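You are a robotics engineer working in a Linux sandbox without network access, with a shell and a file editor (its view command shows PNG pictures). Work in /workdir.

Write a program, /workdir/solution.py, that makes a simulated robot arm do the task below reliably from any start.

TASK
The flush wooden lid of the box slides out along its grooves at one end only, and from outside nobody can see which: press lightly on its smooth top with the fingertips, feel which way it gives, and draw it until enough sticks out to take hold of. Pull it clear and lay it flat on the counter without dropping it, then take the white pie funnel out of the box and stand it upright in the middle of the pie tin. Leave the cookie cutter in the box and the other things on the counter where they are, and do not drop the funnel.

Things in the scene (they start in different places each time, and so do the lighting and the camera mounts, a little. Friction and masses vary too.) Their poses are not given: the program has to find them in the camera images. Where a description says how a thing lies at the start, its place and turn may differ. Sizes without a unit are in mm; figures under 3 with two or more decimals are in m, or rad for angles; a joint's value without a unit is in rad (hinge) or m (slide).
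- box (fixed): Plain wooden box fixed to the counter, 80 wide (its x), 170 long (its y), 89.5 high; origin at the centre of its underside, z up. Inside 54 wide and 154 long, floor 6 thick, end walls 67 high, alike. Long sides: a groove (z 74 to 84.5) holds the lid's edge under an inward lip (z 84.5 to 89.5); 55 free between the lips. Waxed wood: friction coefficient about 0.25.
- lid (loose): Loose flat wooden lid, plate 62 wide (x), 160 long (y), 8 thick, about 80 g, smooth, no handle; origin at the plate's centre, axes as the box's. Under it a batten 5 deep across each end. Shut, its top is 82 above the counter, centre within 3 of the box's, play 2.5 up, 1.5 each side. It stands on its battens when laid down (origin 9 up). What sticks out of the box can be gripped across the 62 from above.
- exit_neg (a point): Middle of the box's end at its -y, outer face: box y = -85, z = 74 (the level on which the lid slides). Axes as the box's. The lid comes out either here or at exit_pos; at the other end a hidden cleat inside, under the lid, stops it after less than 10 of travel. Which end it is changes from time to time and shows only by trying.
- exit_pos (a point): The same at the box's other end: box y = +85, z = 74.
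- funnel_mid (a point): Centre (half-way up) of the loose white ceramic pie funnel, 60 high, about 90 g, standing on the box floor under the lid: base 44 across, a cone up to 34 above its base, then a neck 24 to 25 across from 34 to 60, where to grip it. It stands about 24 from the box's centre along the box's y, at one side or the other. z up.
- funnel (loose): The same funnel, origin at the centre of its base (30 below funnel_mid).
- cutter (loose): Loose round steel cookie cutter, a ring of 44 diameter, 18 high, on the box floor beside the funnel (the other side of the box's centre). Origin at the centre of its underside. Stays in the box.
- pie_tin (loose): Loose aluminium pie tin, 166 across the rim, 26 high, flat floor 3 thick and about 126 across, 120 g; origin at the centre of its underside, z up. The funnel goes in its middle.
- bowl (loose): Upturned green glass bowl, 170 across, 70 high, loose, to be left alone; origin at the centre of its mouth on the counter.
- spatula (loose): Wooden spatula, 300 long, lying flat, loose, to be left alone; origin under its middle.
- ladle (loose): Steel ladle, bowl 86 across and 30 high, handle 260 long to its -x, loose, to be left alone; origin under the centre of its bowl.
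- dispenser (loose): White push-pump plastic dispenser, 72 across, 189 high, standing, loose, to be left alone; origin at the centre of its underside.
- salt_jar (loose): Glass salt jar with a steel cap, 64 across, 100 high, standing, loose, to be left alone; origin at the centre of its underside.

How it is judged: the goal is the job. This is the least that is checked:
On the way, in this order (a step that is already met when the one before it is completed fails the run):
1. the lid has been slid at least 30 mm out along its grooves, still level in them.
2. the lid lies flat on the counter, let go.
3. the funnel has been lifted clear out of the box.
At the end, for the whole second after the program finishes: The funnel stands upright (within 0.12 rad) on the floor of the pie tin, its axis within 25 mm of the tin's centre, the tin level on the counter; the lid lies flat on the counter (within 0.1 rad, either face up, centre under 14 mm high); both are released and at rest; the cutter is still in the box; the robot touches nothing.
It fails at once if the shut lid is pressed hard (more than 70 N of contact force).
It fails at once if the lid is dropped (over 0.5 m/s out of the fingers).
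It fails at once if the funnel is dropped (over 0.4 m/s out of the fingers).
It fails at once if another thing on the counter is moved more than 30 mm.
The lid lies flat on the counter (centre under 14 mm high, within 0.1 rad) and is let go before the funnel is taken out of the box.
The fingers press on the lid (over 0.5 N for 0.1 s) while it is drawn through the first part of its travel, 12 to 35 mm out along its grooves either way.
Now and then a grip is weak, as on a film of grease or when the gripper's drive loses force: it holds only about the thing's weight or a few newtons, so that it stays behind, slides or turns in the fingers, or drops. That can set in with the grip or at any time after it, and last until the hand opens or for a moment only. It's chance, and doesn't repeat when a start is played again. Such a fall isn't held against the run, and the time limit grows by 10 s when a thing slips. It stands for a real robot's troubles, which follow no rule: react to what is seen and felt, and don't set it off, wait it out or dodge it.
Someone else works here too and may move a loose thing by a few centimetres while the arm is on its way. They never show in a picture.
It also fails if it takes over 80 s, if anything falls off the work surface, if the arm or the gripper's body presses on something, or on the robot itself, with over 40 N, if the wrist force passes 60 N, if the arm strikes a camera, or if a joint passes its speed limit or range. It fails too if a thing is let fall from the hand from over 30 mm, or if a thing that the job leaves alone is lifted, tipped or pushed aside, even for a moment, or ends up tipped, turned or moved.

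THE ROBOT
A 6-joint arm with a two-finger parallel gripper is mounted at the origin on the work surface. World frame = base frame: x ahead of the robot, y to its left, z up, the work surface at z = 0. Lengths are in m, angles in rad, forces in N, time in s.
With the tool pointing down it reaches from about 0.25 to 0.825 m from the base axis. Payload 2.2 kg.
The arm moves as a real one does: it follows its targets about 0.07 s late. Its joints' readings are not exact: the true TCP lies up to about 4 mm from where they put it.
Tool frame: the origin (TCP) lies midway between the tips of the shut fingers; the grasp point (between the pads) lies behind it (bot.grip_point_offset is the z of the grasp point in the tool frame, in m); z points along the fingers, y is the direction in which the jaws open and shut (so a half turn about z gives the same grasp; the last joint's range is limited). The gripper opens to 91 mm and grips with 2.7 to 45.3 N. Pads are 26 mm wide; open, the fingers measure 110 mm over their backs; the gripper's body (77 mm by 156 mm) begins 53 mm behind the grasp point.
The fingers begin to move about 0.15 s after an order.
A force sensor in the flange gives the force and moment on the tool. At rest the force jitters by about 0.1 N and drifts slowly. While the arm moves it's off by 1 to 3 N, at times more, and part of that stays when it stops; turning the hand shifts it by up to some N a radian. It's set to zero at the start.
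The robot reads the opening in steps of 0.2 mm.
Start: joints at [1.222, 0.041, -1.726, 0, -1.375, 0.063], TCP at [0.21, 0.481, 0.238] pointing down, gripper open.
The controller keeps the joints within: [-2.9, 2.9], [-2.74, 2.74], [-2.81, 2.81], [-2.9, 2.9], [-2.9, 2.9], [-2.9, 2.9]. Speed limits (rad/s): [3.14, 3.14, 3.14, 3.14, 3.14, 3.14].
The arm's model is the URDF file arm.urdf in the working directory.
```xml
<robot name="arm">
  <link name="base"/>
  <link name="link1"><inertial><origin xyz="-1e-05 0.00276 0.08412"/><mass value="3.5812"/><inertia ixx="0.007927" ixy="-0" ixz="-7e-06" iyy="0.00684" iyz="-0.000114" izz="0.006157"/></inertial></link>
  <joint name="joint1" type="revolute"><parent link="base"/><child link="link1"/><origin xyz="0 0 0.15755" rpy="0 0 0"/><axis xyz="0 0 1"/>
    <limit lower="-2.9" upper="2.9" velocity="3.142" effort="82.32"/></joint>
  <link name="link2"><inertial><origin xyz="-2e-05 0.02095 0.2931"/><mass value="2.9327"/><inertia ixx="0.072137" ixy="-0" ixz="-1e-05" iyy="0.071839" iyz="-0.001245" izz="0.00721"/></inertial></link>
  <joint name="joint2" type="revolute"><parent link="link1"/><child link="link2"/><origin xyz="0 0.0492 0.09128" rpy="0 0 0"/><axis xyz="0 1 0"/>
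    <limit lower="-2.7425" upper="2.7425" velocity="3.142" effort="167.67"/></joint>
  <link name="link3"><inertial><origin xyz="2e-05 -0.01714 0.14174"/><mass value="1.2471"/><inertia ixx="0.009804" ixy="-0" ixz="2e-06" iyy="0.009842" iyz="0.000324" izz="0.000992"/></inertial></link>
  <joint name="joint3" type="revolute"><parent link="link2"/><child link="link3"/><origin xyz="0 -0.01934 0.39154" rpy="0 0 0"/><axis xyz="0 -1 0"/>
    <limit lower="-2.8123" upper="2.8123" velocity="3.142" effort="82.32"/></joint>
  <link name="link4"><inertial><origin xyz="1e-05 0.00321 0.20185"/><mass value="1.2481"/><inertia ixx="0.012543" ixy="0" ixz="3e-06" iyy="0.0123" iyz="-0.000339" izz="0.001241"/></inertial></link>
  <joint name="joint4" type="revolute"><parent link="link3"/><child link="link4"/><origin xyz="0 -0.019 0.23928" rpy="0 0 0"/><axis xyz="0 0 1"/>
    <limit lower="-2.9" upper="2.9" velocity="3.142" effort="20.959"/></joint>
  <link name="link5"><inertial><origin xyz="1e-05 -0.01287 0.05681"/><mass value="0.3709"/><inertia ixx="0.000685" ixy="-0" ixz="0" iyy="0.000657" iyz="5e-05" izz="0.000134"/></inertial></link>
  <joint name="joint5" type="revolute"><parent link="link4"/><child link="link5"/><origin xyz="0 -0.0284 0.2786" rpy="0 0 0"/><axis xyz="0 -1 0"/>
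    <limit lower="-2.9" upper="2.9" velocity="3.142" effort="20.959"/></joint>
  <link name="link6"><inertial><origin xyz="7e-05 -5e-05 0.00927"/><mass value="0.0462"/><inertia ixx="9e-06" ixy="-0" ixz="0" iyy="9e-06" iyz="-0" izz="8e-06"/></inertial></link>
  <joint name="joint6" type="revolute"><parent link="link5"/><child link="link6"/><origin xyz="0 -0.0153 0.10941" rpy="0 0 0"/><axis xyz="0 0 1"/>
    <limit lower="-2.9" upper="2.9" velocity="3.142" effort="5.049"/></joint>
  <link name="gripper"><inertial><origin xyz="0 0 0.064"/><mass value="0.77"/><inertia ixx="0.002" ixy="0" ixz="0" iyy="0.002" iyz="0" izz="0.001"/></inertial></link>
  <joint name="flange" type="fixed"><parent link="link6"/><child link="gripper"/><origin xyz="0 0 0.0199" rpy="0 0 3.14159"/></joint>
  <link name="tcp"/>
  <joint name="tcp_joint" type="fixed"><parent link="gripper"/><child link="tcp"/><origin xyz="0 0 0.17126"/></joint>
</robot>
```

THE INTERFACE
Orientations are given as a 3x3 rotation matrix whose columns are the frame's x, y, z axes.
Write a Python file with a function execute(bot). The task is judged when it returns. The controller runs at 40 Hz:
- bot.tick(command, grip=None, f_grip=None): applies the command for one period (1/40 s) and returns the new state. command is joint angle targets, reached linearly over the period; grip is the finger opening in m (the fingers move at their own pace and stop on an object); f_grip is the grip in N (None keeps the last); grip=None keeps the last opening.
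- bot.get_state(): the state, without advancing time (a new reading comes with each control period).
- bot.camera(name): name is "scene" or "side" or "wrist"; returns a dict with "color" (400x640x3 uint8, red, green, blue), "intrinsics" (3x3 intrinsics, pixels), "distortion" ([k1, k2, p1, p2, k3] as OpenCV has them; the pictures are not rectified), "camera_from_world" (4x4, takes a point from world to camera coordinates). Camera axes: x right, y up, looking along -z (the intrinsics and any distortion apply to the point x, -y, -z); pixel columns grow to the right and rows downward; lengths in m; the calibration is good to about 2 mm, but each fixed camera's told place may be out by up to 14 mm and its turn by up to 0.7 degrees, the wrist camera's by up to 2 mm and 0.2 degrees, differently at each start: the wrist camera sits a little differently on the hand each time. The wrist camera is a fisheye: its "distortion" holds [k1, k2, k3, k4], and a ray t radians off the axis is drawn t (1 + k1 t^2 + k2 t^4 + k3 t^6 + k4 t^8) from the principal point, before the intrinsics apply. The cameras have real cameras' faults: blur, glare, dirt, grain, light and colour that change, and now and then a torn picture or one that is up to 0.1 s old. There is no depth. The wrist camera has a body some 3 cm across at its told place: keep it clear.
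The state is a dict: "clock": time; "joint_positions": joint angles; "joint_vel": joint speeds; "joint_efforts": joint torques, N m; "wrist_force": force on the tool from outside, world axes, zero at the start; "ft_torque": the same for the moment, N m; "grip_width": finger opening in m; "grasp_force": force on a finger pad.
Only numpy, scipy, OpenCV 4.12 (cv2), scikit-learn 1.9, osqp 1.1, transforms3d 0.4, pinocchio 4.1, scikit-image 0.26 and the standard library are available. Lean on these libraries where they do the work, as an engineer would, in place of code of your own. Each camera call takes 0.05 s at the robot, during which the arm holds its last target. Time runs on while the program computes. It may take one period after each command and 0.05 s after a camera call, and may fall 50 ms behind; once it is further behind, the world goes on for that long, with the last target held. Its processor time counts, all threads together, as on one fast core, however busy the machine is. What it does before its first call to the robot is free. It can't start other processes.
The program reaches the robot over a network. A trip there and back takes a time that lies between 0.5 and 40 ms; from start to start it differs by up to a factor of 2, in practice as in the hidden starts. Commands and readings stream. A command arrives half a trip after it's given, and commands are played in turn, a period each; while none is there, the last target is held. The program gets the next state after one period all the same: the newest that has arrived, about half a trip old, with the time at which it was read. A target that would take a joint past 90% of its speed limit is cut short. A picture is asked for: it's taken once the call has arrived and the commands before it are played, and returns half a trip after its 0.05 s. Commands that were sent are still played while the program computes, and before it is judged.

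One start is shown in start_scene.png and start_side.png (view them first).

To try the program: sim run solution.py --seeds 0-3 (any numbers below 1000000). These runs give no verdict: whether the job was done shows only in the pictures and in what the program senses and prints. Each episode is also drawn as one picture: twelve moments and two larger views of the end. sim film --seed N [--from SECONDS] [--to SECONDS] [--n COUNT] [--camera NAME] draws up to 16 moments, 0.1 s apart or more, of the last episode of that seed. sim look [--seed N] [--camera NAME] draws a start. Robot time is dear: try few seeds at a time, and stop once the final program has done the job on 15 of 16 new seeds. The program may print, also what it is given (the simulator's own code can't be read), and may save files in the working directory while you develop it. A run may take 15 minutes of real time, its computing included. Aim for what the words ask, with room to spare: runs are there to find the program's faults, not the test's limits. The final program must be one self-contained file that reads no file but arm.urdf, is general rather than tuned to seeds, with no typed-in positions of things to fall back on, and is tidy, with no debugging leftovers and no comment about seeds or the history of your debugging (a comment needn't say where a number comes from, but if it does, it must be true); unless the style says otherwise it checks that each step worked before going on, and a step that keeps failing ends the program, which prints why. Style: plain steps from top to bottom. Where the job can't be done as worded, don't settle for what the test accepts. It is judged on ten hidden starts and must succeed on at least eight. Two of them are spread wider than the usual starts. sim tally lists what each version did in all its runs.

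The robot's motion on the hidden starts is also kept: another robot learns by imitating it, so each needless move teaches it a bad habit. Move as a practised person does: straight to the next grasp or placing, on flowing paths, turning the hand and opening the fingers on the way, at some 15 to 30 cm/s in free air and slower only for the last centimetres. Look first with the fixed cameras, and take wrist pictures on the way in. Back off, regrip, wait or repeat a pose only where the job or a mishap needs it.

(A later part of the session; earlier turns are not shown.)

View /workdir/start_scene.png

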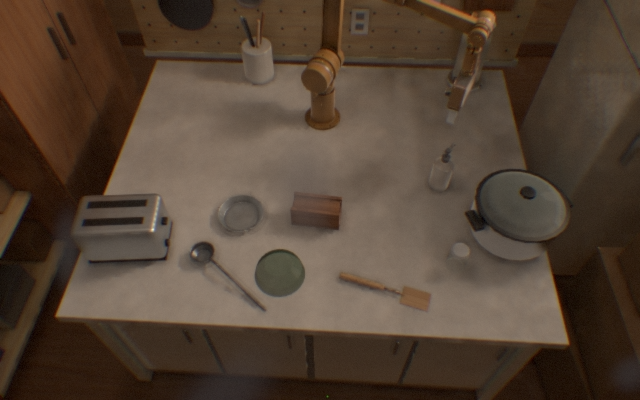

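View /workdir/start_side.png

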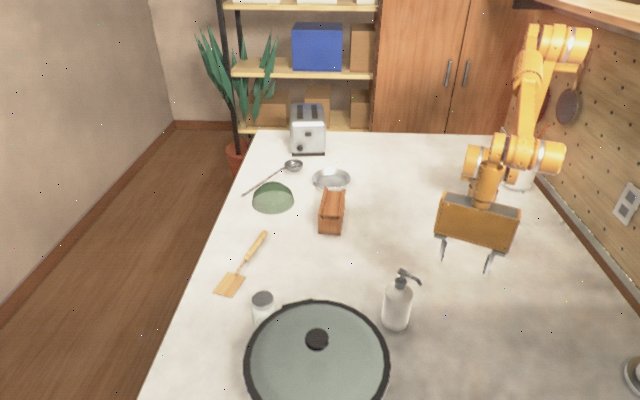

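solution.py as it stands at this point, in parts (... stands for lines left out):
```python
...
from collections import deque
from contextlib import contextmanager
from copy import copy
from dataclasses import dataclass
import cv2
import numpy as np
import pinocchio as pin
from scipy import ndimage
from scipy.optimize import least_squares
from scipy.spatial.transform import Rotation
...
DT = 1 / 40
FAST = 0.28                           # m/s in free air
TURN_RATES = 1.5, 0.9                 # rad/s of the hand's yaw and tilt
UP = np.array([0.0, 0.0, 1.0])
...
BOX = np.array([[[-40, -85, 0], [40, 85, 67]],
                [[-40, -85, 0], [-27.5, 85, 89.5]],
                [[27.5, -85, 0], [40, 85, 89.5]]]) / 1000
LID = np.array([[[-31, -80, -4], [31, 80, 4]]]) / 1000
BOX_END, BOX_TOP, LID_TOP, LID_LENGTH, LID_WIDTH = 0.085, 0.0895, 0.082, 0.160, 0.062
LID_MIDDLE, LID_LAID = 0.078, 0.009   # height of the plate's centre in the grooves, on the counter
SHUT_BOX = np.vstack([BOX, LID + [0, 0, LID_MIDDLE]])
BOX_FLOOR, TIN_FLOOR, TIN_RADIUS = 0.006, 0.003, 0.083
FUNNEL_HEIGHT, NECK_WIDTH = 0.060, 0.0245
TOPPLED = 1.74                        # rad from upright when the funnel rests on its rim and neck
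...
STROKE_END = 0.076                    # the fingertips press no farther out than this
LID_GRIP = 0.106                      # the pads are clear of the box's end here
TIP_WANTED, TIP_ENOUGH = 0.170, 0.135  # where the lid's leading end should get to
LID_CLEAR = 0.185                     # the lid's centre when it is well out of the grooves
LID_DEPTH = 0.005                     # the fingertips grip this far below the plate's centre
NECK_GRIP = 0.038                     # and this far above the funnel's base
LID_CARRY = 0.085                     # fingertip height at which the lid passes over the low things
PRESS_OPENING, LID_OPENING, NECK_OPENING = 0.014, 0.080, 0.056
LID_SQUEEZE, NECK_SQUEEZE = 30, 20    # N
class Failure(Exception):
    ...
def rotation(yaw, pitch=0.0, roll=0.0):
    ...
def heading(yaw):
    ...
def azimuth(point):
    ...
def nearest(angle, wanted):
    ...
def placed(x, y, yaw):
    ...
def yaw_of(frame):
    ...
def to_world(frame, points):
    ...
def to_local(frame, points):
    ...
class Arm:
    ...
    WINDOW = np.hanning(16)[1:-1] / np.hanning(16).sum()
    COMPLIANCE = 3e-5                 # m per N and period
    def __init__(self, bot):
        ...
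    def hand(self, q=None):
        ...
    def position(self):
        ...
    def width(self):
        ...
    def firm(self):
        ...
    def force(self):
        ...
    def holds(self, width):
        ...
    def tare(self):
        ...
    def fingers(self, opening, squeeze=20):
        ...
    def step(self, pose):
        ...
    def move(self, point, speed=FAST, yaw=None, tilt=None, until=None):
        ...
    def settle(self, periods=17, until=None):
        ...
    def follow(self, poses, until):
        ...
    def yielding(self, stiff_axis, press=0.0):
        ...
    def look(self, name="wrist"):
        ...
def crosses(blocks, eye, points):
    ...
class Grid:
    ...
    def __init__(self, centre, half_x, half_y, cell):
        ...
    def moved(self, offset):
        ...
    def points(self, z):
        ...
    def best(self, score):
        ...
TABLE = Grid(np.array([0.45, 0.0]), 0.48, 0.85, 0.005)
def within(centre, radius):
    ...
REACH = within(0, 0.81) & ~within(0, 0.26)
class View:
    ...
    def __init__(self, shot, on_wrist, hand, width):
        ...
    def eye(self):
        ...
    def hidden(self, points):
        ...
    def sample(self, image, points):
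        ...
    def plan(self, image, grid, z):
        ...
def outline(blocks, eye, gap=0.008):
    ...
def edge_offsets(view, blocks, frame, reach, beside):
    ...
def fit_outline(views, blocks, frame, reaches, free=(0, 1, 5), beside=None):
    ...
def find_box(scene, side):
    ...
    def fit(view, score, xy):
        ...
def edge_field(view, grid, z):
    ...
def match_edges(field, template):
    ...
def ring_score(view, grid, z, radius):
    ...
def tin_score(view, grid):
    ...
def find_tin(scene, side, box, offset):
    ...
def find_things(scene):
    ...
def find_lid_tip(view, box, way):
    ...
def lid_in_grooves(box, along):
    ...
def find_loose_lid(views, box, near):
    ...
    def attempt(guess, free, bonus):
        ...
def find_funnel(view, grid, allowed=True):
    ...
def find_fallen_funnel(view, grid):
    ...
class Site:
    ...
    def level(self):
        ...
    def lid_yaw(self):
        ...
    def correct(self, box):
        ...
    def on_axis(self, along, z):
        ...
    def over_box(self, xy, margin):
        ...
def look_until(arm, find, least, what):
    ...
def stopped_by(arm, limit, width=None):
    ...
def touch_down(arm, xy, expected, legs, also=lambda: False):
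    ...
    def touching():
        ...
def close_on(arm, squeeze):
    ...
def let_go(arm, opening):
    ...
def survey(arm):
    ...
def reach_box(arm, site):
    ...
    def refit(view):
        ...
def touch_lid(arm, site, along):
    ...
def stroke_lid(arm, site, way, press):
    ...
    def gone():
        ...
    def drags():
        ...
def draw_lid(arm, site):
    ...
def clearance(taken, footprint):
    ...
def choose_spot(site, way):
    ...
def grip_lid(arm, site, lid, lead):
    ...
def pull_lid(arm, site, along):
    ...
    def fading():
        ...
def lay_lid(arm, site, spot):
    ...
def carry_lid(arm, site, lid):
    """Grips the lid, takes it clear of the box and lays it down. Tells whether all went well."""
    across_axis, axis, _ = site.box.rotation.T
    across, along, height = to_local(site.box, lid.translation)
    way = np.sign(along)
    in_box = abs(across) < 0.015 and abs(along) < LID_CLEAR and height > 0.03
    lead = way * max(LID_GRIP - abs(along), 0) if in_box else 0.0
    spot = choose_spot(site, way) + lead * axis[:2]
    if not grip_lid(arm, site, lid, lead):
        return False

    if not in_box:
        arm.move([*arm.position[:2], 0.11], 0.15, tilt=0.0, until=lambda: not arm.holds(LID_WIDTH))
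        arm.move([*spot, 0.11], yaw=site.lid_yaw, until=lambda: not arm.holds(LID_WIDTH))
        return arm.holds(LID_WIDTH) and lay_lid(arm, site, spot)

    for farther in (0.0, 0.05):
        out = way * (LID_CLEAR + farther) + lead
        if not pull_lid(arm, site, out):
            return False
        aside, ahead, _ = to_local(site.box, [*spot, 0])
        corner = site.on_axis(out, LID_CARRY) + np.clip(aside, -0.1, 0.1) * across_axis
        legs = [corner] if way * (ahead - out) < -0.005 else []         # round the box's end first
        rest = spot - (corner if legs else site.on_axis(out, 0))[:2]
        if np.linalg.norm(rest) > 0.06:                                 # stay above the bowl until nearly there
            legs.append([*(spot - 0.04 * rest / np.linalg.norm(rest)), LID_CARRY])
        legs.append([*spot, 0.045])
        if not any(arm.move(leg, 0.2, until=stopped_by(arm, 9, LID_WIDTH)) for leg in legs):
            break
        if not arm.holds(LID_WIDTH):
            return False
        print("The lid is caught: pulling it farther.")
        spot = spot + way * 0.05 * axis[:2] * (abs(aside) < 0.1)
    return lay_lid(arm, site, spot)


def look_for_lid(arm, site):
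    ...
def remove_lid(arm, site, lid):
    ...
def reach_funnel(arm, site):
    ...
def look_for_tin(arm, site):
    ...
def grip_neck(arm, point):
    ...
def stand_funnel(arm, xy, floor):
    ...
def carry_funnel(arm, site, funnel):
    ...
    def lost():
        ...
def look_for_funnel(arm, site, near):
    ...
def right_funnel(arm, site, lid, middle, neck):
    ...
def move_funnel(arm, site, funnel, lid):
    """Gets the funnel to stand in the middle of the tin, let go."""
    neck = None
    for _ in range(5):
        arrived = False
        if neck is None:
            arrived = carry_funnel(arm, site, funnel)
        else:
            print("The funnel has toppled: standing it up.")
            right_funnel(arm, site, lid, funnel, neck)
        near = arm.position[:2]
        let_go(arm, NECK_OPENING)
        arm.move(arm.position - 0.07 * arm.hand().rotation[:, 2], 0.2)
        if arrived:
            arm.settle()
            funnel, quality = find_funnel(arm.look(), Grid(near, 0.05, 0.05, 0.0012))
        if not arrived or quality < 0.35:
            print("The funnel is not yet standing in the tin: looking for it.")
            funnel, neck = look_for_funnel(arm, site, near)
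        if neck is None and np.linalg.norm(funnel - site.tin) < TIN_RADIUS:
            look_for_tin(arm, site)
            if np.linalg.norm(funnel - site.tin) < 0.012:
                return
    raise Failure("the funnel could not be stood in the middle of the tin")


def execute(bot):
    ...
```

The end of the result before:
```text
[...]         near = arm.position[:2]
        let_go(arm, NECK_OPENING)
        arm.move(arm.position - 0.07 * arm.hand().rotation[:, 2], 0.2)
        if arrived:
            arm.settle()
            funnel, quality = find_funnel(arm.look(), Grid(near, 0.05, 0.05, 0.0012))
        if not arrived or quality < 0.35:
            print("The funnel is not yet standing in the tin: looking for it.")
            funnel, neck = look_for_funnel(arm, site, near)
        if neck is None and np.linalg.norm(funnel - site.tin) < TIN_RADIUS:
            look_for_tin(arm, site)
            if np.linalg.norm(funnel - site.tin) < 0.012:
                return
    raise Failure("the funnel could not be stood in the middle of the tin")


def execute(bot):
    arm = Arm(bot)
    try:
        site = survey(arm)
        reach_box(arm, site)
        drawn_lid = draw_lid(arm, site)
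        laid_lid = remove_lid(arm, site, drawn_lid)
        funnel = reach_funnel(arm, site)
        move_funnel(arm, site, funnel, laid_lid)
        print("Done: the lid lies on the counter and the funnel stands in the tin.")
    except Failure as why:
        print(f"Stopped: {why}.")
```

```bash
cd /workdir && python - <<'E'
s=open('solution.py').read()
old='''        rest = spot - (corner if legs else site.on_axis(out, 0))[:2]
        if np.linalg.norm(rest) > 0.06:                                 # stay above the bowl until nearly there
            legs.append([*(spot - 0.04 * rest / np.linalg.norm(rest)), LID_CARRY])
'''
new='''        start = (corner if legs else site.on_axis(out, 0))[:2]
        if np.linalg.norm(spot - start) > 0.06:                         # stay above the bowl until nearly there
            onward = heading(azimuth(spot - start))
            legs += [[*(start + 0.02 * onward), LID_CARRY], [*(spot - 0.04 * onward), LID_CARRY]]
'''
assert old in s
s=s.replace(old,new)
old="if not arrived or quality < 0.35:"
assert old in s
s=s.replace(old,"if not arrived or quality < 0.25:")
open('solution.py','w').write(s)
E
awk 'length>120' solution.py; sim run solution.py --seeds 3000-3003
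```

```text
seed 3000: ran (21.94 s, 0.18 s of it while the program computed)
  peaks (forces smoothed over 0.04 s; joint_speed as a share of its limit): {'wrist_N': 18.15, 'joint_speed': 0.65}; upsets: ['pie_tin was moved 17 mm at 7.0 s']
  printed:
    Done: the lid lies on the counter and the funnel stands in the tin.
seed 3001: ran (20.3 s, 0.18 s of it while the program computed)
  peaks (forces smoothed over 0.04 s; joint_speed as a share of its limit): {'wrist_N': 15.13, 'joint_speed': 0.35}
  printed:
    Done: the lid lies on the counter and the funnel stands in the tin.
seed 3002: ran (20.21 s, 0.19 s of it while the program computed)
  peaks (forces smoothed over 0.04 s; joint_speed as a share of its limit): {'wrist_N': 17.27, 'joint_speed': 0.4}
  printed:
    Done: the lid lies on the counter and the funnel stands in the tin.
seed 3003: ran (21.84 s, 0.18 s of it while the program computed)
  peaks (forces smoothed over 0.04 s; joint_speed as a share of its limit): {'wrist_N': 19.1, 'joint_speed': 0.63}
  printed:
    Done: the lid lies on the counter and the funnel stands in the tin.
seed 3000 drawn, picture: /workdir/pics/film_124_3000.png
seed 3001 drawn, picture: /workdir/pics/film_124_3001.png
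seed 3002 drawn, picture: /workdir/pics/film_124_3002.png
seed 3003 drawn, picture: /workdir/pics/film_124_3003.png
4 run
```

View /workdir/pics/film_124_3000.png

```bash
cd /workdir && cat > dev/ends.py <<'E'
import sys,glob,cv2,numpy as np
rows=[]
for s in sys.argv[1:]:
    f=sorted(glob.glob(f'pics/film_*_{s}.png'),key=lambda p:int(p.split('_')[1]))[-1]
    im=cv2.imread(f); h=im.shape[0]
    w=im.shape[1]; r=im[h-int(w/2*400/640):].copy()
    cv2.putText(r,s,(10,60),0,1,(0,0,255),2); rows.append(r)
cv2.imwrite('pics/ends.png',np.vstack(rows))
E
python dev/ends.py 3001 3002 3003
```

View /workdir/pics/ends.png

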